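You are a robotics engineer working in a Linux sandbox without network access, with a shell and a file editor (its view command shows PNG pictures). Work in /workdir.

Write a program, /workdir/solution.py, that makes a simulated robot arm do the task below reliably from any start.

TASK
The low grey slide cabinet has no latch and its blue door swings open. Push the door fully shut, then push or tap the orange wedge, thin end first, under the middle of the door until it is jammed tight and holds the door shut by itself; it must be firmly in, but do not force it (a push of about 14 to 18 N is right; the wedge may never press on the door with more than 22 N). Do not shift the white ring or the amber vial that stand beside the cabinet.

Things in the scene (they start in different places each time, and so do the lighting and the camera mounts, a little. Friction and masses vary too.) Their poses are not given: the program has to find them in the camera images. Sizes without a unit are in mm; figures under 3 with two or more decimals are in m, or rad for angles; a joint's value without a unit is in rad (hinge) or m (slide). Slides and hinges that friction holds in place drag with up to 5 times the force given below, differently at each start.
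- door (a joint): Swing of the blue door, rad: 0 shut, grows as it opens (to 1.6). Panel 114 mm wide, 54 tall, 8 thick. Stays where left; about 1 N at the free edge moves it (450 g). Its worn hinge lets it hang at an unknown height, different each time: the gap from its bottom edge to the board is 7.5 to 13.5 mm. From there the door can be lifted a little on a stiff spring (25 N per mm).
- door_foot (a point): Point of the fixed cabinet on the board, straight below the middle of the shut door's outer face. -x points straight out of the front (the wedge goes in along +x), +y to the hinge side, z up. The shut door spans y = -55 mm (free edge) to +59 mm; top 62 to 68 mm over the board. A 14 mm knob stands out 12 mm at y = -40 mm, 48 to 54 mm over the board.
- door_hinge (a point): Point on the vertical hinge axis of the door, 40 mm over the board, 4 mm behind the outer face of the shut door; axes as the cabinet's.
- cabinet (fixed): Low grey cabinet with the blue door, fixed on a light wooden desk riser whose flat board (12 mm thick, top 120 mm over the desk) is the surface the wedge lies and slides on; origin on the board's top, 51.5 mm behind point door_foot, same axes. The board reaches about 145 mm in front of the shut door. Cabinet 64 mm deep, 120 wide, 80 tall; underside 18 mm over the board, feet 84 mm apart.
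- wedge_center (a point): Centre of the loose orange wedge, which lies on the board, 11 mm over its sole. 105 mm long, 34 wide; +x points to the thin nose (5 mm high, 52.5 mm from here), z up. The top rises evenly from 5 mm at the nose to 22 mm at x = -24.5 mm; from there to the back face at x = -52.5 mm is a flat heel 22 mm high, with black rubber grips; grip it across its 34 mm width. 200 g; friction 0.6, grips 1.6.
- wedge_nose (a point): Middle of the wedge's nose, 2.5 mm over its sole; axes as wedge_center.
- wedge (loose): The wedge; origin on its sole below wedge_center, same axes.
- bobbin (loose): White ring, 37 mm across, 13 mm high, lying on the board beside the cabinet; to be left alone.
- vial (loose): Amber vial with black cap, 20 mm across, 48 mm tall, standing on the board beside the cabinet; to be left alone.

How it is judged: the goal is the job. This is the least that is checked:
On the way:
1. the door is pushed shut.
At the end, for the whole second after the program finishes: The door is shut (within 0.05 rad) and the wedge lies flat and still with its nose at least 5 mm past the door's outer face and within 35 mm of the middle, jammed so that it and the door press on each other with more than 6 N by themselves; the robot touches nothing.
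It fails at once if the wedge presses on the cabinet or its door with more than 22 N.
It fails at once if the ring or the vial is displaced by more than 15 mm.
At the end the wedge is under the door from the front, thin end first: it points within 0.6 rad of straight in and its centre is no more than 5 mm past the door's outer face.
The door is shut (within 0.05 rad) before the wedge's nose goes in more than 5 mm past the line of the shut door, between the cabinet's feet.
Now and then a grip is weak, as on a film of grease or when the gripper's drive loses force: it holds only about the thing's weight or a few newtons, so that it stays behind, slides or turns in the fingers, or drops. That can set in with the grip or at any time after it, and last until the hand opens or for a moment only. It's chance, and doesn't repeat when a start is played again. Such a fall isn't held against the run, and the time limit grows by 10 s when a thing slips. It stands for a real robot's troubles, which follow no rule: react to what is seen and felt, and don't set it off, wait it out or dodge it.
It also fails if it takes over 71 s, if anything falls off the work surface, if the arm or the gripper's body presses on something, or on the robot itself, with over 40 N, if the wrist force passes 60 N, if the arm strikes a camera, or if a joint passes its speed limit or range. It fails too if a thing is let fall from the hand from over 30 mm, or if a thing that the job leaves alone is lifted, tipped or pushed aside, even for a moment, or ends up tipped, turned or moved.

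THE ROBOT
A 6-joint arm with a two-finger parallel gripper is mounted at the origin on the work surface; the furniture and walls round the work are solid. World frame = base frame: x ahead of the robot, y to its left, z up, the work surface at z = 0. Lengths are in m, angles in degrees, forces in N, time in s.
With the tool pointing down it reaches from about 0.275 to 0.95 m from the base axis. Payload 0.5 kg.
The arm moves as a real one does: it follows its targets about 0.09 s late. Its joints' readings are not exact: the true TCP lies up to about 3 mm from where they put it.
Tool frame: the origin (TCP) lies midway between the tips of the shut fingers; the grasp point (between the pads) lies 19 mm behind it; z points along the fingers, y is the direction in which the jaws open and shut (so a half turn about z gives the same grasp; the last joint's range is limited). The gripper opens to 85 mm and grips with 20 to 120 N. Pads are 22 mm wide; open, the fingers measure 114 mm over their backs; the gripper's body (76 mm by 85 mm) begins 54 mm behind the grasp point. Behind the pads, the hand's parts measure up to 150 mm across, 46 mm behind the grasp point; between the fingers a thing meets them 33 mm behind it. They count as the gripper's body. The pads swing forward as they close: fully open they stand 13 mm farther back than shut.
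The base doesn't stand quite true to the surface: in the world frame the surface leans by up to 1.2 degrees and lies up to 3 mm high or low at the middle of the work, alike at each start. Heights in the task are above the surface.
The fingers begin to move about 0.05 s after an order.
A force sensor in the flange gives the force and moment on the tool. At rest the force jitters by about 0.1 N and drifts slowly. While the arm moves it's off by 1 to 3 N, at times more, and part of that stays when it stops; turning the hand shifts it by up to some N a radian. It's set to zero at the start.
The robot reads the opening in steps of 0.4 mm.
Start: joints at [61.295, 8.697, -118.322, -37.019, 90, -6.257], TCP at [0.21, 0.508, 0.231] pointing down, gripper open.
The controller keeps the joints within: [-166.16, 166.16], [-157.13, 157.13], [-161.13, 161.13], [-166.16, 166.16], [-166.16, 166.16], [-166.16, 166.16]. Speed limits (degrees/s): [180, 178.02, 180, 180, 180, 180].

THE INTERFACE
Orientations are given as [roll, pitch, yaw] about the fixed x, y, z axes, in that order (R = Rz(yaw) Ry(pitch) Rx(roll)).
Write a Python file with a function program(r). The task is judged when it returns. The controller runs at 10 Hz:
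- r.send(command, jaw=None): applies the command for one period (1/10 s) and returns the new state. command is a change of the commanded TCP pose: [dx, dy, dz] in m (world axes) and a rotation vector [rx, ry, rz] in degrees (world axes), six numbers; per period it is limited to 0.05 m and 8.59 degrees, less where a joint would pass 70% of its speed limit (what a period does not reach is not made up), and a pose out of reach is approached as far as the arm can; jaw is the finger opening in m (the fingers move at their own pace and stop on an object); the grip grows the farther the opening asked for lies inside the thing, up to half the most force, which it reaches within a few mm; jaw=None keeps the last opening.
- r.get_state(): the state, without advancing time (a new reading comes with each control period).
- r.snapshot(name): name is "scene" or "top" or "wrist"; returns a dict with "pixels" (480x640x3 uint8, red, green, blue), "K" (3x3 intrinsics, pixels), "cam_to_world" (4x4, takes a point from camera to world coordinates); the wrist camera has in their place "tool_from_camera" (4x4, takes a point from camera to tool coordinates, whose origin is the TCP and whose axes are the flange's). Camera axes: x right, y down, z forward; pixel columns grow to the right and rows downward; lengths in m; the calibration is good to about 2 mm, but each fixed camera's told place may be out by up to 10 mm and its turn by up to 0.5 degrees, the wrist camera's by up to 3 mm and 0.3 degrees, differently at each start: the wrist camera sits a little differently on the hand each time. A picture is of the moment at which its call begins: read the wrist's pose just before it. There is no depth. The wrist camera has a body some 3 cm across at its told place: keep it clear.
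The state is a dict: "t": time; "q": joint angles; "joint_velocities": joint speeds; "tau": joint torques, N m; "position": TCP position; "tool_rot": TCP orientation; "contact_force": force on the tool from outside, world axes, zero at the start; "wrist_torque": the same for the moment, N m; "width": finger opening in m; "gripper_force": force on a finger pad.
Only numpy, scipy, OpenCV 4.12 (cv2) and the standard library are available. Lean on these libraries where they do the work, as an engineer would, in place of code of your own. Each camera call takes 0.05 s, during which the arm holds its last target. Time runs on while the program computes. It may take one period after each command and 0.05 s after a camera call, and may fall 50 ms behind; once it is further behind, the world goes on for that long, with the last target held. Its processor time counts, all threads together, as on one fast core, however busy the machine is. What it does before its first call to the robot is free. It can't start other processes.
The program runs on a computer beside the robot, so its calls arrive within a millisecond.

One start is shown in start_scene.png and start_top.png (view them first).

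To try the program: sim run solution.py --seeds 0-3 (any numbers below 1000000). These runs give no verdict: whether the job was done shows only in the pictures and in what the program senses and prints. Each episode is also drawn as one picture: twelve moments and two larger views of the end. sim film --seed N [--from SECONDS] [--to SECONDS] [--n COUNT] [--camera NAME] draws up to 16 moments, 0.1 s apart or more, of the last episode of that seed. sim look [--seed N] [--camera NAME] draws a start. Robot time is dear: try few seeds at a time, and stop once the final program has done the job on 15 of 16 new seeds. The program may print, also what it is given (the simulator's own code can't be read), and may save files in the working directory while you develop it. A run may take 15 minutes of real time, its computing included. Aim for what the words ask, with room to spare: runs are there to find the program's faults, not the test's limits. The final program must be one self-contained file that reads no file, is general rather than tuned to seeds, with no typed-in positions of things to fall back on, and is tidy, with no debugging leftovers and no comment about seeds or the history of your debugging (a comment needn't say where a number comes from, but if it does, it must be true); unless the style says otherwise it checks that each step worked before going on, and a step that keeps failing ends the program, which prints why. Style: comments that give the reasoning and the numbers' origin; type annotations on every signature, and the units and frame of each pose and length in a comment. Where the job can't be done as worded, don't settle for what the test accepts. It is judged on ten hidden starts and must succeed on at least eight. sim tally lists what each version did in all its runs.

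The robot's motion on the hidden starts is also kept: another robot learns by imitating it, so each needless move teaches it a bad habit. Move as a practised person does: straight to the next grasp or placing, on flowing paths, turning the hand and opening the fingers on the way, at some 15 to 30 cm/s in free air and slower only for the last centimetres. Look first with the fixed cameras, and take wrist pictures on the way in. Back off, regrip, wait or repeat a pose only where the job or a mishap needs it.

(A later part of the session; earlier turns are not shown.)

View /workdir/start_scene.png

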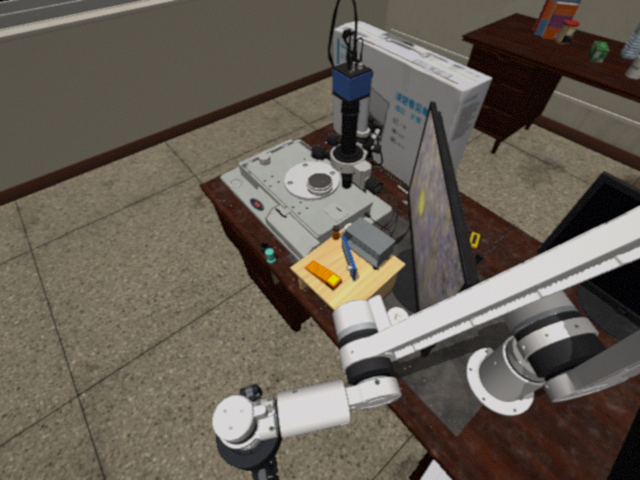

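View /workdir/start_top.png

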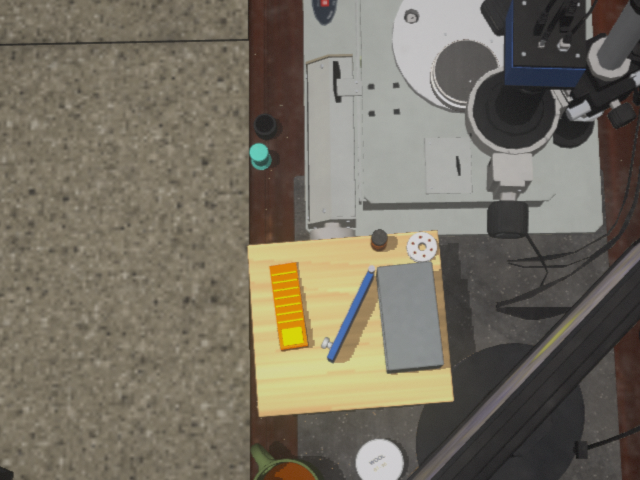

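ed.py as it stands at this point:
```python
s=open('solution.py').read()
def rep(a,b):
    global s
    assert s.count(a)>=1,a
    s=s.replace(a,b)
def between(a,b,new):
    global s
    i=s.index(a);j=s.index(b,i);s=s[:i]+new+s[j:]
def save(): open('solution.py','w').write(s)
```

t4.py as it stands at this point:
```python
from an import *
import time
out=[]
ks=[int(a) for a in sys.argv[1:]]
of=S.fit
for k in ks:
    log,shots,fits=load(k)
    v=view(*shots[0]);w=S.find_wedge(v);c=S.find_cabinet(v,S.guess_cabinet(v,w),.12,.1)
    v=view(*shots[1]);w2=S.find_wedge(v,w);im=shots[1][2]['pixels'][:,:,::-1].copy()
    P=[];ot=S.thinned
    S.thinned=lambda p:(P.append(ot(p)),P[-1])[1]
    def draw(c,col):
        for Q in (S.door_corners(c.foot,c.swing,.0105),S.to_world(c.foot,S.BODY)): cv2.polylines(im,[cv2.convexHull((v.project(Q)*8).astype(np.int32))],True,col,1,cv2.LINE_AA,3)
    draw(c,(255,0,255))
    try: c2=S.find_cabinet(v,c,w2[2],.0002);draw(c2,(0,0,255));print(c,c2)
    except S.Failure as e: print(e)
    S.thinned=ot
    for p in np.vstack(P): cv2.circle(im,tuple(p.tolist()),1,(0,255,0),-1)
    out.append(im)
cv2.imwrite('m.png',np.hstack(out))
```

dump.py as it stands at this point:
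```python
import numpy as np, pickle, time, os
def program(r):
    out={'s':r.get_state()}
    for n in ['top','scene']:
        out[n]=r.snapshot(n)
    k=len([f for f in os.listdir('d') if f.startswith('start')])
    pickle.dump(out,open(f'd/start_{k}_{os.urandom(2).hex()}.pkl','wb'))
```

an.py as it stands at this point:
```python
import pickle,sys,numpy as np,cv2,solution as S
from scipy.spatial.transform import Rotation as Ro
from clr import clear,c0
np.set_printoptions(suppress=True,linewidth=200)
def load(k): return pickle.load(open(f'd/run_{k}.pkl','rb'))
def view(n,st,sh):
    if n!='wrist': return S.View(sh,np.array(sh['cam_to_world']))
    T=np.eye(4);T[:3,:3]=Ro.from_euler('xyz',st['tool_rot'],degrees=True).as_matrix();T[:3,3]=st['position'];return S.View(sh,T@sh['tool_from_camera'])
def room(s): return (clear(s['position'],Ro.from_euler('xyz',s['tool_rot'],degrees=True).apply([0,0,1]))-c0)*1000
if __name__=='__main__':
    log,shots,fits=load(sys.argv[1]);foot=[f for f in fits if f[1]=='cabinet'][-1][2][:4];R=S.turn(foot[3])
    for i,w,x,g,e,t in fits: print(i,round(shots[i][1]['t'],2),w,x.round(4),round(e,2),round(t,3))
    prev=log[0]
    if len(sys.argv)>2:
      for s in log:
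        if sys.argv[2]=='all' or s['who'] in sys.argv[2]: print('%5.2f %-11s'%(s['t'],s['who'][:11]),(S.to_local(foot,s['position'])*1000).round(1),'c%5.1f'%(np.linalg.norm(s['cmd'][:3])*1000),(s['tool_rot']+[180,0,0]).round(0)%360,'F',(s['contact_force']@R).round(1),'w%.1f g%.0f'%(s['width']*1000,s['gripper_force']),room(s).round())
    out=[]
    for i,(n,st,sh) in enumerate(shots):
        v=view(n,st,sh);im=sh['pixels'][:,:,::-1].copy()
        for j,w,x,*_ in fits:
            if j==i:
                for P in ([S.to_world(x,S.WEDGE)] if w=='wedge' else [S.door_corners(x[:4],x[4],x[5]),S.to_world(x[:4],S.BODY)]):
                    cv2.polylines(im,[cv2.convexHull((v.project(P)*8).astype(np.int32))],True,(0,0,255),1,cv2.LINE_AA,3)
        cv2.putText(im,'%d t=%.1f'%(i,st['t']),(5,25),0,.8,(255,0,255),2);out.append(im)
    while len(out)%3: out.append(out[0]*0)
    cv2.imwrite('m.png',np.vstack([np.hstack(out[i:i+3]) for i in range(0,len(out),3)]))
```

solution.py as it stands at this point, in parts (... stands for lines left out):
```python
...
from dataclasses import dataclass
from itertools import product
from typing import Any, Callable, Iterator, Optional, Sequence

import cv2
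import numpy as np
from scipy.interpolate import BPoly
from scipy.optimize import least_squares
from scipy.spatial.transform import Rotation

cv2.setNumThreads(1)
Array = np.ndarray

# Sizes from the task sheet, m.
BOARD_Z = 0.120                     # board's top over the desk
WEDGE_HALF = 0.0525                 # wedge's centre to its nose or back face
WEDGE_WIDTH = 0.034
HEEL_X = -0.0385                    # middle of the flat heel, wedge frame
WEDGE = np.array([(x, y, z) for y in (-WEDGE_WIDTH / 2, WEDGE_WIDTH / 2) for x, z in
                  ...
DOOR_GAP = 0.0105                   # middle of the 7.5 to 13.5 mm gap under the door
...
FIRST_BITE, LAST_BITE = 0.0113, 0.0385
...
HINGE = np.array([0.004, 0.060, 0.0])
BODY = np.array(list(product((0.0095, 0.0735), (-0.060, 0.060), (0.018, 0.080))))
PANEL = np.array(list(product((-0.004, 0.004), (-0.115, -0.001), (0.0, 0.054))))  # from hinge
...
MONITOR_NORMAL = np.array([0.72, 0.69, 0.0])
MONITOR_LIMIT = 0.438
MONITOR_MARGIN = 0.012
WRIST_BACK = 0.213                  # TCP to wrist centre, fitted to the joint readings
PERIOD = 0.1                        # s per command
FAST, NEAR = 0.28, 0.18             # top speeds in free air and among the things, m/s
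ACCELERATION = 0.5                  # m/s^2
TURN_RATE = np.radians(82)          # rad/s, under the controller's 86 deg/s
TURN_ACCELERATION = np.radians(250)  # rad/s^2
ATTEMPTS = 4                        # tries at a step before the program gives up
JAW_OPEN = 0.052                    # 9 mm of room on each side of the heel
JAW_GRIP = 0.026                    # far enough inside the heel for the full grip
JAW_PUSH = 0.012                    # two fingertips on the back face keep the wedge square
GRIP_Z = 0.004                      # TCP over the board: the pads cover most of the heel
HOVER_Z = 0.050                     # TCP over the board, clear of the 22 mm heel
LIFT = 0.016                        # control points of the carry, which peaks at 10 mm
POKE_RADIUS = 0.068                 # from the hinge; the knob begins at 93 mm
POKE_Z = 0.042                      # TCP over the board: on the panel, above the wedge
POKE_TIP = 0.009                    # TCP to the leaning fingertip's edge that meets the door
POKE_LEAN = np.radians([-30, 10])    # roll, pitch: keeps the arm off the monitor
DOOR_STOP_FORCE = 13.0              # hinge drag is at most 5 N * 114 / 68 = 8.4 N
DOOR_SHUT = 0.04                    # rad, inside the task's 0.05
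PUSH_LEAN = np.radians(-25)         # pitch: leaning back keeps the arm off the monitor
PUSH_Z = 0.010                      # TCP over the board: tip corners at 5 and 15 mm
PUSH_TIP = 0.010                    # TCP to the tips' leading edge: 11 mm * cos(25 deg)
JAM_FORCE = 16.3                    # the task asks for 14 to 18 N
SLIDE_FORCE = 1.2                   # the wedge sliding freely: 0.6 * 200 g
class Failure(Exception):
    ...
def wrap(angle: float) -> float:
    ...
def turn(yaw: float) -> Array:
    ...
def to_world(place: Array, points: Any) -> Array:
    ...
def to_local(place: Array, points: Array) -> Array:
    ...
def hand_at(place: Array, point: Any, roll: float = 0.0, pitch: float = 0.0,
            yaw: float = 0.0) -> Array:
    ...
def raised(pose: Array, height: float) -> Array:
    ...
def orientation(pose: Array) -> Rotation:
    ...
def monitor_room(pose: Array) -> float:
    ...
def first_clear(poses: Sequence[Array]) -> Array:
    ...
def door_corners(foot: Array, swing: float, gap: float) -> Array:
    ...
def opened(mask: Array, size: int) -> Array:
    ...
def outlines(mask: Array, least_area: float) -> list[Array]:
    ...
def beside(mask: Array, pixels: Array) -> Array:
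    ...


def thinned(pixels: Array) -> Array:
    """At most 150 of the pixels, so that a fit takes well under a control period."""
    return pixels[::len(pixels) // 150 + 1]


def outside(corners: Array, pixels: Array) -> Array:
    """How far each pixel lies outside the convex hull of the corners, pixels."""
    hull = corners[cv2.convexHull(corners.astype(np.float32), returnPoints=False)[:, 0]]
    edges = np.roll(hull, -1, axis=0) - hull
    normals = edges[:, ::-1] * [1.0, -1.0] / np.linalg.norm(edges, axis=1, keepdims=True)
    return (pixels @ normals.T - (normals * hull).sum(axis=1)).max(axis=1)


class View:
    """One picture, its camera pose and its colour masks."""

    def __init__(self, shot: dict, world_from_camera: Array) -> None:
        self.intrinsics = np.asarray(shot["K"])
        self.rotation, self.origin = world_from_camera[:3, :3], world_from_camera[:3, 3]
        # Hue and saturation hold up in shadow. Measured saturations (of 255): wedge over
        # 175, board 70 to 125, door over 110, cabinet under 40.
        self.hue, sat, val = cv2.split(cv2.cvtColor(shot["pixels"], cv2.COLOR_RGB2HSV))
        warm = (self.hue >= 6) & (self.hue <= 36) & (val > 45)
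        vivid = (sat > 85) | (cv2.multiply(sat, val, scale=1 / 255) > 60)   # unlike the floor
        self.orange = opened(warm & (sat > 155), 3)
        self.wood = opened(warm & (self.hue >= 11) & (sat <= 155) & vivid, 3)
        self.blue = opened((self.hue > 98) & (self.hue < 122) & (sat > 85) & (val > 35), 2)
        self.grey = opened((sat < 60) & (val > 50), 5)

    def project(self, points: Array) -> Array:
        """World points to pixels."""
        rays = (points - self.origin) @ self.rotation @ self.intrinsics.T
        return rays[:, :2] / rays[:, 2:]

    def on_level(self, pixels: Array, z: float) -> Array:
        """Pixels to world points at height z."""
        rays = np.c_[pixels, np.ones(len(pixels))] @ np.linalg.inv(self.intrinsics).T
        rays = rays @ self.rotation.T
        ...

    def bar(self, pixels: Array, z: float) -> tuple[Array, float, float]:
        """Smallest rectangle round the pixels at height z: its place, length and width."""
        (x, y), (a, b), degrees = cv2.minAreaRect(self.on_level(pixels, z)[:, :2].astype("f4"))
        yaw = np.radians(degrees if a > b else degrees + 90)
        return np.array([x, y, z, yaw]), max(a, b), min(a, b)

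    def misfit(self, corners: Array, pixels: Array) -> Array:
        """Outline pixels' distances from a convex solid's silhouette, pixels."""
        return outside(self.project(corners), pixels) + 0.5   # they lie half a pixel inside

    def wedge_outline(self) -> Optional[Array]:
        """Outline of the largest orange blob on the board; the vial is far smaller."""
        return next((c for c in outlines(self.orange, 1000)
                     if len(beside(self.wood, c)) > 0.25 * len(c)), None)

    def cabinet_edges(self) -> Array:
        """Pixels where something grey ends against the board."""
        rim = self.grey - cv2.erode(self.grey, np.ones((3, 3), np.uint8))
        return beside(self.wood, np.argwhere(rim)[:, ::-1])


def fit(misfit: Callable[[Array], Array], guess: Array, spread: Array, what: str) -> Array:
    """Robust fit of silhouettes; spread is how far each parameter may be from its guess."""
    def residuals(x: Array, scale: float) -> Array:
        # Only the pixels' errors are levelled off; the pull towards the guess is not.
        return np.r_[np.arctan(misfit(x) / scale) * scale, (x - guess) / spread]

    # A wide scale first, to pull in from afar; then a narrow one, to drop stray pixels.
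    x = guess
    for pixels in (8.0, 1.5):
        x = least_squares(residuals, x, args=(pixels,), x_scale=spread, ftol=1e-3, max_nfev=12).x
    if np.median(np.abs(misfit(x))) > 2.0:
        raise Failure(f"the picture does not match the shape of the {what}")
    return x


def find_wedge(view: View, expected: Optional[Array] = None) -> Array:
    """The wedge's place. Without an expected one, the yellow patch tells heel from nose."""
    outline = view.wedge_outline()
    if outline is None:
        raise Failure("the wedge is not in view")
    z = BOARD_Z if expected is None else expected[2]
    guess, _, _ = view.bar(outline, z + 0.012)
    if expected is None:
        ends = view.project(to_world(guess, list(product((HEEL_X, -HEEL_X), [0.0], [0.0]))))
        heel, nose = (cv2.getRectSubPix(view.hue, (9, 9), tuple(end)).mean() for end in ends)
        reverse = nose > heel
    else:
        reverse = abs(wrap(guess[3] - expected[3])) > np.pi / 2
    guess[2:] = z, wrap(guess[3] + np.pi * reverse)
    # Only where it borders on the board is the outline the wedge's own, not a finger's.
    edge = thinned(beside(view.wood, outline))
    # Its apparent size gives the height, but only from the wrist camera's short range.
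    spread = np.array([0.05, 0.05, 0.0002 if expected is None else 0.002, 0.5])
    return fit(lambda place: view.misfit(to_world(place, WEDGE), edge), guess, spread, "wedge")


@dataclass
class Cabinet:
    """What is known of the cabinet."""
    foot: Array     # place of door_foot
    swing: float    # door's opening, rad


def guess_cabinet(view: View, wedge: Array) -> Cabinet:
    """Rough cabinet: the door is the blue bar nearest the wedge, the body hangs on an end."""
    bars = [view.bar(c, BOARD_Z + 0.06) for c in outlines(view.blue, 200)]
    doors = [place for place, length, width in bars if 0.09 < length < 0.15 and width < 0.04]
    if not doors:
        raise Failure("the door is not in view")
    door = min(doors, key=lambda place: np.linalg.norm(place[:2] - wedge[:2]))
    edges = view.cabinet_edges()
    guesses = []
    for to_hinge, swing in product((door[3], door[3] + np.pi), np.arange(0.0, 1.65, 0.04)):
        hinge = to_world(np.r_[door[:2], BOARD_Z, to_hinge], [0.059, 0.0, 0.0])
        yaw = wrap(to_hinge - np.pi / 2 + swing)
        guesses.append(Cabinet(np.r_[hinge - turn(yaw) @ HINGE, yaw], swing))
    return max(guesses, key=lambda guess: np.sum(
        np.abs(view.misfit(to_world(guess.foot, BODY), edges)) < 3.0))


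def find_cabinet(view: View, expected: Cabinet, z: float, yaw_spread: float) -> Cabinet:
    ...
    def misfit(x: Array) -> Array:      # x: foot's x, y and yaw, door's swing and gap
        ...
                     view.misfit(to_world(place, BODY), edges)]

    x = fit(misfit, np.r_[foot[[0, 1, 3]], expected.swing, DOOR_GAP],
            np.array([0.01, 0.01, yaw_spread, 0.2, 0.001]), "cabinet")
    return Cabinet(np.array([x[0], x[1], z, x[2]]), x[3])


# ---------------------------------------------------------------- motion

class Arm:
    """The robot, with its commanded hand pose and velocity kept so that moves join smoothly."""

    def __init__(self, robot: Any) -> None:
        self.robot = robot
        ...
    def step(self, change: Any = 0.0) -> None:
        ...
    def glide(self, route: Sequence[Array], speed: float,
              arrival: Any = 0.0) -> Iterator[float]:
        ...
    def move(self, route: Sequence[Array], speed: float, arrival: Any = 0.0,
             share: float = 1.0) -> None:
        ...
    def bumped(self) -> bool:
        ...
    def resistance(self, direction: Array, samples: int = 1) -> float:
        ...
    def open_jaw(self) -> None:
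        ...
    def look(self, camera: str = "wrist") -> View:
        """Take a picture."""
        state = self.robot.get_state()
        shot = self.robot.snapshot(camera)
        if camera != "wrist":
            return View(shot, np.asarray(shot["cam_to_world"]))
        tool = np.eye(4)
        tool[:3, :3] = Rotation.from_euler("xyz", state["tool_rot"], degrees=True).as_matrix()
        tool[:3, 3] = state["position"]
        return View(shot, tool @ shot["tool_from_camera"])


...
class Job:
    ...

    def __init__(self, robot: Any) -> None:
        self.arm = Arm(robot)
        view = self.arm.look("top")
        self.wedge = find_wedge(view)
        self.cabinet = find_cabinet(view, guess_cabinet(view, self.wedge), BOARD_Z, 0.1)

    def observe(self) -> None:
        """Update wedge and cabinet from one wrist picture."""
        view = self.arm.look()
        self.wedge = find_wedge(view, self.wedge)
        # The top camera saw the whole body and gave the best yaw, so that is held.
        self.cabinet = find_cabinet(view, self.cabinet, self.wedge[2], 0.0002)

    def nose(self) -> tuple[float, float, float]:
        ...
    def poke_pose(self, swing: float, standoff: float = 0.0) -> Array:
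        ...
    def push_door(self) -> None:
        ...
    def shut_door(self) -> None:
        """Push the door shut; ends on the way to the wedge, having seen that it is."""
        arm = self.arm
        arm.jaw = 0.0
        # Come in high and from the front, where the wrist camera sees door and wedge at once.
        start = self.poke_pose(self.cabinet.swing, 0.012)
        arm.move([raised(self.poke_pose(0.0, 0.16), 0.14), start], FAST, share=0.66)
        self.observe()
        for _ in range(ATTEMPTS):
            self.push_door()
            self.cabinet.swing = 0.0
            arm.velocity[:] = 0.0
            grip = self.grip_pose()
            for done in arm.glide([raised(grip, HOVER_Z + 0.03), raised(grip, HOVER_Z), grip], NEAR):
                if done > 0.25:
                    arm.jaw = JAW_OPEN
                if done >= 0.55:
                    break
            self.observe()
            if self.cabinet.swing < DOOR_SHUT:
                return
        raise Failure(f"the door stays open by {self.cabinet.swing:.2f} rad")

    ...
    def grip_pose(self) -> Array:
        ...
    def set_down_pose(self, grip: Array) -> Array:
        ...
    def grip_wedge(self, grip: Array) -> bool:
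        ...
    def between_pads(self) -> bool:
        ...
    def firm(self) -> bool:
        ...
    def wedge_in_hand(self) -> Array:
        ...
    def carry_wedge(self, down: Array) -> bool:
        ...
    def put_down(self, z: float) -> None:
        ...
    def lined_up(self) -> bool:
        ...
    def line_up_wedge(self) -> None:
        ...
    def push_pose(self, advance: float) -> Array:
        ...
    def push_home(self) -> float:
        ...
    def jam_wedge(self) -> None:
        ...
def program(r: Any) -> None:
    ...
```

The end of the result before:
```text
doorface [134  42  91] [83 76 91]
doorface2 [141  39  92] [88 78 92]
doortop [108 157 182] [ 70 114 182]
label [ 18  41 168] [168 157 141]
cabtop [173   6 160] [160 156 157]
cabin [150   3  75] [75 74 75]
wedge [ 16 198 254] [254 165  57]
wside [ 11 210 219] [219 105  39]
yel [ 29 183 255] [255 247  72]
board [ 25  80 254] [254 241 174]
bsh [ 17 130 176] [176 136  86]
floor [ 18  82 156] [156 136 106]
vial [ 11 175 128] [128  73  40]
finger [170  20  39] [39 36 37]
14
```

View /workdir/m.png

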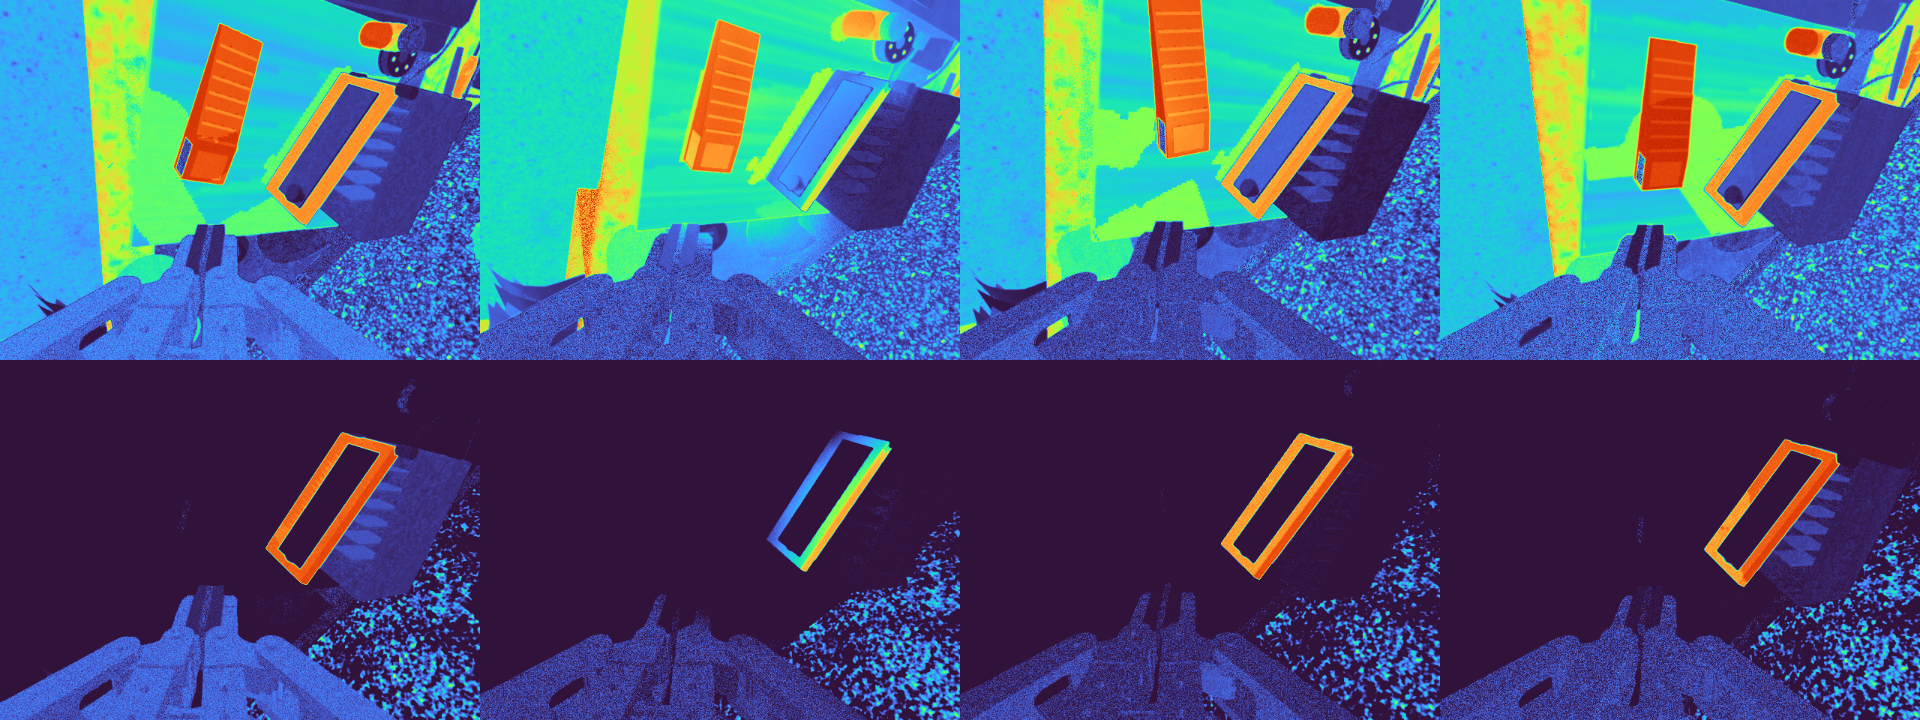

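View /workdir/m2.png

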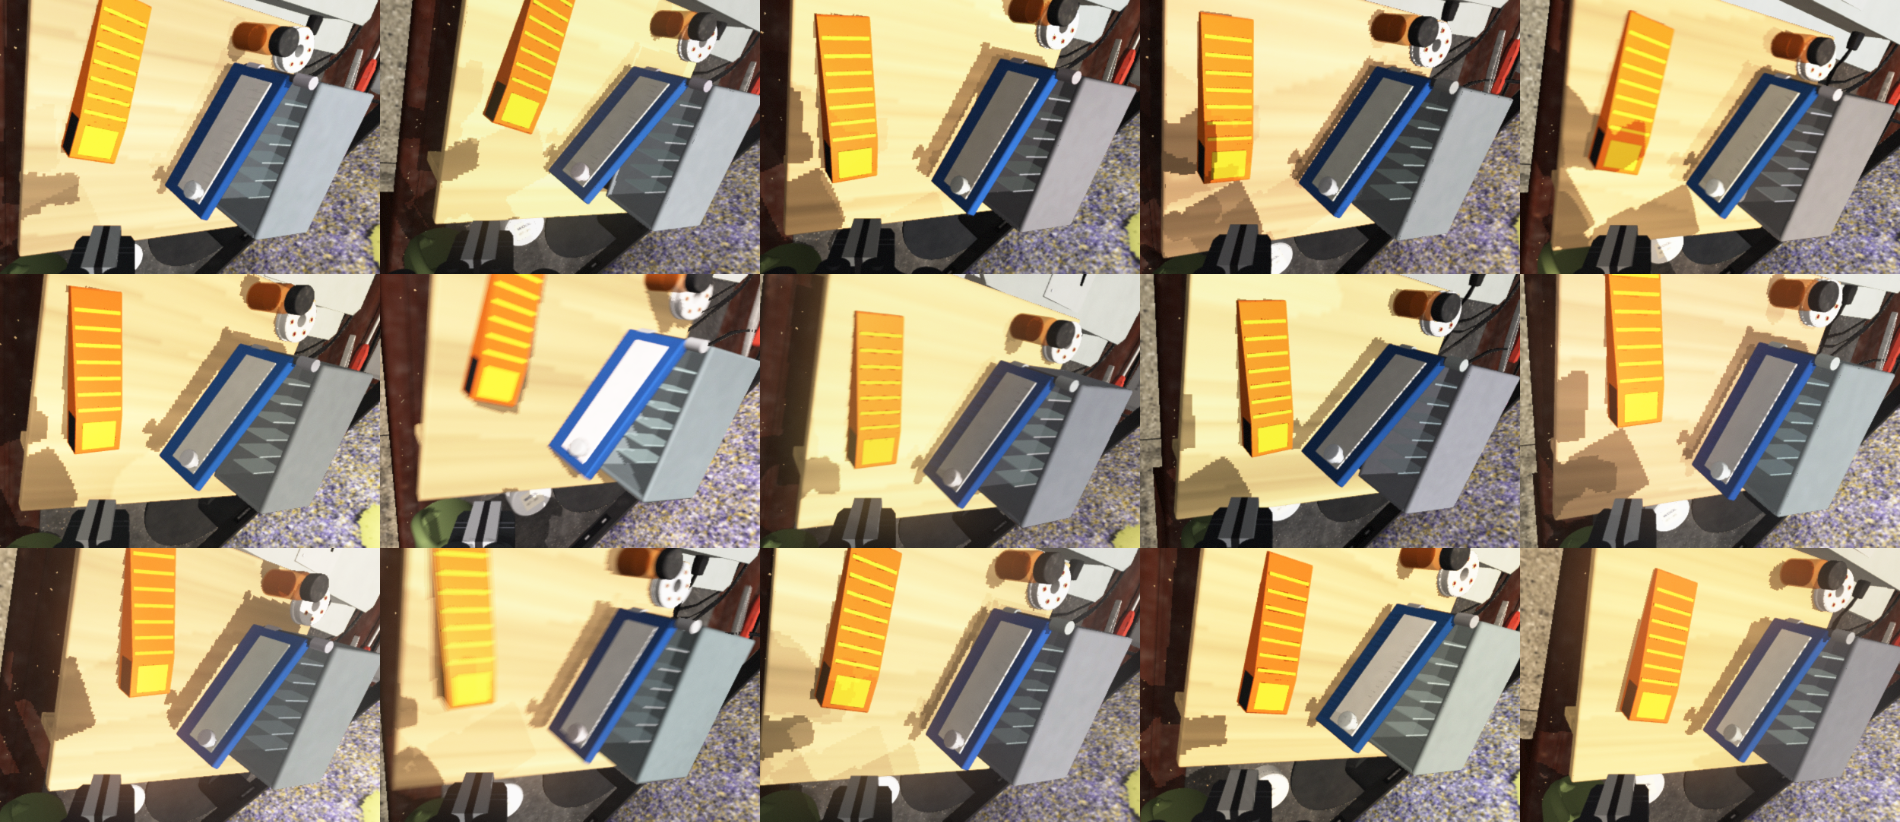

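```bash
cd /workdir; python3 - <<'E'
from ed import *
between("def outside(","class View",'''def silhouette(corners: Array) -> tuple[Array, Array, Array]:
    """Convex hull of pixel corners: its vertices, edge vectors and outward unit normals."""
    hull = corners[cv2.convexHull(corners.astype(np.float32), returnPoints=False)[:, 0]]
    edges = np.roll(hull, -1, axis=0) - hull
    return hull, edges, edges[:, ::-1] * [1, -1] / np.linalg.norm(edges, axis=1, keepdims=True)


''')
between("class View","    def project",'''class View:
    """One picture, its camera pose and its colour masks."""

    def __init__(self, shot: dict, world_from_camera: Array, fingertip: Optional[Array] = None
                 ) -> None:
        self.pixels, self.intrinsics = shot["pixels"], np.asarray(shot["K"])
        self.rotation, self.origin = world_from_camera[:3, :3], world_from_camera[:3, 3]
        # In a wrist picture the fingers begin at the row of their tips (a world point).
        self.clear_rows = len(self.pixels) if fingertip is None else self.project(fingertip)[0, 1]
        # Hue and saturation hold up in shadow. Measured saturations (of 255): wedge over
        # 175, board 70 to 130.
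        self.hue, self.sat, self.val = cv2.split(cv2.cvtColor(self.pixels, cv2.COLOR_RGB2HSV))
        warm = (self.hue >= 6) & (self.hue <= 36) & (self.val > 45)
        # Overexposed wood is as pale as the floor, but much brighter.
        vivid = (self.sat > 85) | (cv2.multiply(self.sat, self.val, scale=1 / 255) > 60)
        self.orange = opened(warm & (self.sat > 155), 3)
        self.wood = opened(warm & (self.hue >= 11) & (self.sat <= 155) & vivid, 3)

''')
between("    def misfit(self","def fit(",'''    def misfit(self, corners: Array, pixels: Array) -> Array:
        """How far pixels lie outside the silhouette of a convex solid (world corners), pixels."""
        hull, _, normals = silhouette(self.project(corners))
        return (pixels @ normals.T - (normals * hull).sum(axis=1)).max(axis=1)

    def wedge_outline(self) -> Optional[Array]:
        """Outline of the largest orange blob on the board; the vial is far smaller."""
        return next((c for c in outlines(self.orange, 1000)
                     if len(beside(self.wood, c)) > 0.25 * len(c)), None)

    def blue_rim(self, corners: Array, reach: int) -> tuple[Array, Array]:
        """Where blueness falls most steeply across a solid's silhouette, within reach pixels.

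        Returns those pixels and the fall at each. Glare from the board can wash the door out
        to plain grey, which defeats a threshold, but it stays bluer than what lies round it.
        """
        hull, edges, normals = silhouette(self.project(corners))
        lengths = np.linalg.norm(edges, axis=1)
        along = np.interp(np.arange(120) / 120 * lengths.sum(), np.r_[0, lengths.cumsum()],
                          np.arange(len(hull) + 1))
        side = along.astype(int)
        points = hull[side] + edges[side] * (along - side)[:, None]
        rays = points[:, None] + normals[side, None] * np.arange(-reach - 2, reach + 3)[:, None]
        seen = ((rays > 0) & (rays < [self.pixels.shape[1] - 1, self.clear_rows])).all(axis=(1, 2))
        rgb = cv2.remap(self.pixels, rays.astype(np.float32), None, cv2.INTER_LINEAR).astype(float)
        blueness = (rgb[..., 2] - rgb[..., :2].mean(axis=2)) / (rgb.max(axis=2) + 20)
        blueness = uniform_filter1d(blueness, 3, axis=1)
        fall = blueness[:, :-4] - blueness[:, 4:]
        steepest = rays[np.arange(len(rays)), fall.argmax(axis=1) + 2]
        return steepest[seen], fall.max(axis=1)[seen]


''')
rep("from scipy.optimize","from scipy.ndimage import uniform_filter1d\nfrom scipy.optimize")
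between("def fit(","def find_wedge",'''def fit(misfit: Callable[[Array], Array], guess: Array, spread: Array,
        scales: Sequence[float] = (8.0, 1.5)) -> Array:
    """Robust fit of silhouettes; spread is how far each parameter may be from its guess.

    Pixel errors level off at each of the scales in turn: a wide one pulls in from afar,
    a narrow one drops stray pixels.
    """
    def residuals(x: Array, scale: float) -> Array:
        return np.r_[np.arctan(misfit(x) / scale) * scale, (x - guess) / spread]

    x = guess
    for pixels in scales:
        x = least_squares(residuals, x, args=(pixels,), x_scale=spread, ftol=1e-3, max_nfev=12).x
    return x


def require_match(errors: Array, what: str) -> None:
    """Fail unless there are enough edge pixels and half of them are within 2.5 of the model."""
    if len(errors) < 25 or np.median(np.abs(errors)) > 2.5:
        raise Failure(f"the picture does not match the shape of the {what}")


''')
rep('''    return fit(lambda place: view.misfit(to_world(place, WEDGE), edge), guess, spread, "wedge")
''','''
    def misfit(place: Array) -> Array:      # outline pixels lie half a pixel inside
        return view.misfit(to_world(place, WEDGE), edge) + 0.5

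    place = fit(misfit, guess, spread)
    require_match(misfit(place), "wedge")
    return place
''')
between("def guess_cabinet","# ---------------------------------------------------------------- motion",'''def find_cabinet(view: View, wedge: Array) -> Cabinet:
    """The cabinet from above: the door is the blue bar nearest the wedge."""
    blue = opened((view.hue > 98) & (view.hue < 125) & (view.sat > 70) & (view.val > 35), 2)
    bars = [view.bar(c, BOARD_Z + 0.06) for c in outlines(blue, 200)]
    doors = [place for place, length, width in bars if 0.09 < length < 0.15 and width < 0.04]
    if not doors:
        raise Failure("the door is not in view")
    door = min(doors, key=lambda place: np.linalg.norm(place[:2] - wedge[:2]))

    # Try both ends as the hinge, and every swing; the right one puts the body's outline
    # where grey ends against the board. x is the foot's x, y and yaw, and the swing.
    def foot(x: Array) -> Array:
        return np.array([x[0], x[1], BOARD_Z, x[2]])

    grey = opened((view.sat < 60) & (view.val > 50), 5)
    edges = beside(view.wood, np.argwhere(grey > cv2.erode(grey, np.ones((3, 3))))[:, ::-1])
    guesses = []
    for to_hinge, swing in product((door[3], door[3] + np.pi), np.arange(0.0, 1.65, 0.04)):
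        hinge = to_world(np.r_[door[:3], to_hinge], [0.059, 0.0, 0.0])
        yaw = wrap(to_hinge - np.pi / 2 + swing)
        guesses.append(np.r_[(hinge - turn(yaw) @ HINGE)[:2], yaw, swing])
    guess = max(guesses, key=lambda x: np.sum(
        np.abs(view.misfit(to_world(foot(x), BODY), edges)) < 3.0))
    edges = thinned(edges[np.abs(view.misfit(to_world(foot(guess), BODY), edges)) < 10.0])
    rim, _ = view.blue_rim(door_corners(foot(guess), guess[3], DOOR_GAP), 5)

    def misfit(x: Array) -> Array:
        return np.r_[view.misfit(door_corners(foot(x), x[3], DOOR_GAP), rim),
                     view.misfit(to_world(foot(x), BODY), edges) + 0.5]

    x = fit(misfit, guess, np.array([0.01, 0.01, 0.1, 0.1]))
    require_match(misfit(x), "cabinet")
    return Cabinet(foot(x), x[3])


def find_door(view: View, expected: Cabinet) -> Cabinet:
    """Refine the cabinet from the door in a wrist picture; it may have swung nearer shut.

    The cabinet's yaw is kept: the top camera saw the whole body, which this one does not.
    """
    def corners(x: Array) -> Array:         # x: the foot's x and y, the swing and the gap
        return door_corners(np.r_[x[:2], expected.foot[2:]], x[2], x[3])

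    x = max((np.r_[expected.foot[:2], swing, DOOR_GAP]
             for swing in np.r_[np.arange(0.0, expected.swing, 0.06), expected.swing]),
            key=lambda x: np.minimum(view.blue_rim(corners(x), 10)[1], 0.2).sum())
    for reach, scale in ((18, 5.0), (6, 1.5)):
        rim, fall = view.blue_rim(corners(x), reach)
        rim = rim[fall > 0.12]              # wood grain and shadows stay under this
        x = fit(lambda x: view.misfit(corners(x), rim), x,
                np.array([0.005, 0.005, 0.1, 0.001]), [scale])
    require_match(view.misfit(corners(x), rim), "door")
    return Cabinet(np.r_[x[:2], expected.foot[2:]], x[2])


''')
rep("find_cabinet(view, guess_cabinet(view, self.wedge), BOARD_Z, 0.1)","find_cabinet(view, self.wedge)")
rep('''        return View(shot, tool @ shot["tool_from_camera"])''','''        # The pads are 22 mm wide; their corner on the camera's side is highest in the picture.
        return View(shot, tool @ shot["tool_from_camera"], (tool @ [0.014, 0, 0, 1])[None, :3])''')
between("    def observe","    def nose",'''    def observe(self, first: bool = False) -> None:
        """Update wedge and cabinet from one wrist picture."""
        view = self.arm.look()
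        wedge = find_wedge(view, self.wedge)
        if first:       # the top camera's error, up to some 20 mm, is common to both things
            self.cabinet.foot[:2] += wedge[:2] - self.wedge[:2]
        self.cabinet.foot[2] = wedge[2]
        self.wedge, self.cabinet = wedge, find_door(view, self.cabinet)

''')
rep("share=0.66)\n        self.observe()","share=0.66)\n        self.observe(first=True)")
rep("            self.cabinet.swing = 0.0\n","")
save()
s=open('wrap.txt').read()
i=s.index('_prog=program');j=s.index('def program(r)')
s=s[:i]+'''_prog=program;_R=[None]
def _w(f,what):
    def g(*a):
        t=_t.process_time();x=f(*a);R=_R[0];R.fits.append((len(R.shots)-1,what,x.copy() if what=='wedge' else np.r_[x.foot,x.swing,.0105],None,_E[0],_t.process_time()-t));return x
    return g
_E=[0];_rm=require_match
def require_match(e,w): _E[0]=np.median(abs(e));_rm(e,w)
find_wedge=_w(find_wedge,'wedge');find_cabinet=_w(find_cabinet,'cabinet');find_door=_w(find_door,'cabinet')
'''+s[j:]
open('wrap.txt','w').write(s)
s=open('an.py').read().replace("S.View(sh,T@sh['tool_from_camera'])","S.View(sh,T@sh['tool_from_camera'],(T@[.014,0,0,1])[None,:3])");open('an.py','w').write(s)
E
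cat > t4.py <<'E'
from an import *
import time
out=[];E=[]
rm=S.require_match
S.require_match=lambda e,w:(E.append((len(e),round(float(np.median(abs(e))),2))),rm(e,w))
for k in [int(a) for a in sys.argv[1:]]:
    log,shots,fits=load(k);E.clear()
    v=view(*shots[0]);w=S.find_wedge(v);c=S.find_cabinet(v,w)
    t=time.process_time();v=view(*shots[1]);w2=S.find_wedge(v,w);im=shots[1][2]['pixels'][:,:,::-1].copy()
    c.foot[:3]+=w2[:3]-w[:3];c2=S.find_door(v,c);t=time.process_time()-t
    print(k,'dw',((w2-w)*1000).round(1),'dfoot',((c2.foot-c.foot)[:2]*1000).round(1),'swing',round(c.swing,3),round(c2.swing-c.swing,3),E,round(t,3))
    for Q in (S.door_corners(c2.foot,c2.swing,.0105),S.to_world(c2.foot,S.BODY),S.to_world(w2,S.WEDGE)): cv2.polylines(im,[cv2.convexHull((v.project(Q)*8).astype(np.int32))],True,(0,0,255),1,cv2.LINE_AA,3)
    o=v.wedge_outline();im[o[:,1],o[:,0]]=(255,0,0)
    out.append(im[:340,160:])
while len(out)%4: out.append(out[0]*0)
cv2.imwrite('m.png',np.vstack([np.hstack(out[i:i+4]) for i in range(0,len(out),4)]))
E
OMP_NUM_THREADS=1 python3 t4.py 2 3 4 5 $(seq 6 19)
```

View /workdir/m.png

```text
2 dw [-10.8  -4.4   3.2  -0.7] dfoot [ 0.  -1.1] swing 0.422 -0.001 [(109, 0.25), (253, 0.5), (132, 0.34), (103, 0.09)] 0.04
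3 dw [  3.  -15.3   1.3  -5.9] dfoot [-1.1 -2.3] swing 0.377 0.012 [(114, 0.46), (265, 0.73), (123, 0.27), (114, 0.1)] 0.051
4 dw [ -4.1   3.3   0.1 -10.5] dfoot [-0.7 -0.6] swing 0.445 0.008 [(110, 0.25), (230, 0.37), (143, 0.24), (108, 0.13)] 0.038
5 dw [-14.1  -8.8   1.1  -8.2] dfoot [-1.3 -1.7] swing 0.464 0.016 [(111, 0.23), (242, 0.65), (131, 0.38), (102, 0.21)] 0.051
6 dw [-3.8 -1.5  2.9 -9.4] dfoot [-0.3 -1.8] swing 0.319 0.017 [(108, 0.49), (246, 0.71), (144, 0.27), (110, 0.06)] 0.054
7 dw [ 4.8 -9.1 -3.1  2.8] dfoot [ 0.  -0.8] swing 0.53 0.011 [(112, 0.66), (241, 0.64), (149, 0.33), (120, 0.06)] 0.079
8 dw [ 0.4 -4.3  0.3 -2.2] dfoot [ 0.1 -3.4] swing 0.329 0.009 [(110, 0.3), (232, 0.53), (129, 0.39), (114, 0.09)] 0.057
9 dw [ -6.   -2.9   2.4 -13.4] dfoot [-1.  -2.8] swing 0.421 0.014 [(114, 0.28), (237, 0.65), (123, 0.43), (111, 0.15)] 0.062
10 dw [ -3.5  -0.4   1.2 -12.8] dfoot [-0.9 -3. ] swing 0.443 0.022 [(112, 0.28), (224, 0.61), (134, 0.52), (111, 0.13)] 0.066
11 dw [-4.7 -6.7  0.4 -4.1] dfoot [-1.2 -2.2] swing 0.474 0.013 [(109, 0.33), (259, 0.67), (123, 0.27), (113, 0.04)] 0.061
12 dw [ 6.2 -8.9 -1.2 -0.9] dfoot [-0.9 -1. ] swing 0.407 0.026 [(110, 0.3), (261, 0.52), (144, 0.46), (120, 0.95)] 0.067
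13 dw [-13.  -12.2  -3.2  -5.3] dfoot [-1.2 -1.3] swing 0.467 0.013 [(102, 0.4), (247, 0.72), (124, 0.49), (99, 0.1)] 0.088
14 dw [ -2.8 -10.3   2.6  -4.1] dfoot [-1.3 -1.5] swing 0.521 0.015 [(111, 0.43), (247, 0.9), (148, 0.36), (116, 0.32)] 0.069
15 dw [-13.  -12.    2.   -7.7] dfoot [ 1.2 -1.3] swing 0.299 0.008 [(112, 0.31), (266, 0.85), (145, 0.26), (106, 0.19)] 0.042
16 dw [ -2.1 -16.8   1.3 -16.9] dfoot [-1.2 -1.6] swing 0.447 0.022 [(109, 0.25), (258, 0.53), (149, 0.27), (109, 0.1)] 0.036
17 dw [ -7.9 -13.1 -12.7  -9.7] dfoot [ 3.3 -0.6] swing 0.321 0.027 [(112, 0.49), (221, 0.83), (148, 0.46), (115, 0.25)] 0.075
18 dw [ 0.1  3.7  1.3 -7.1] dfoot [ 0.3 -2.3] swing 0.31 0.012 [(110, 0.37), (253, 0.44), (136, 0.32), (108, 0.16)] 0.069
19 dw [  9.2  -9.1   3.1 -11.3] dfoot [-1.5 -1.9] swing 0.435 0.019 [(113, 0.23), (222, 0.98), (139, 0.42), (120, 0.11)] 0.073
```

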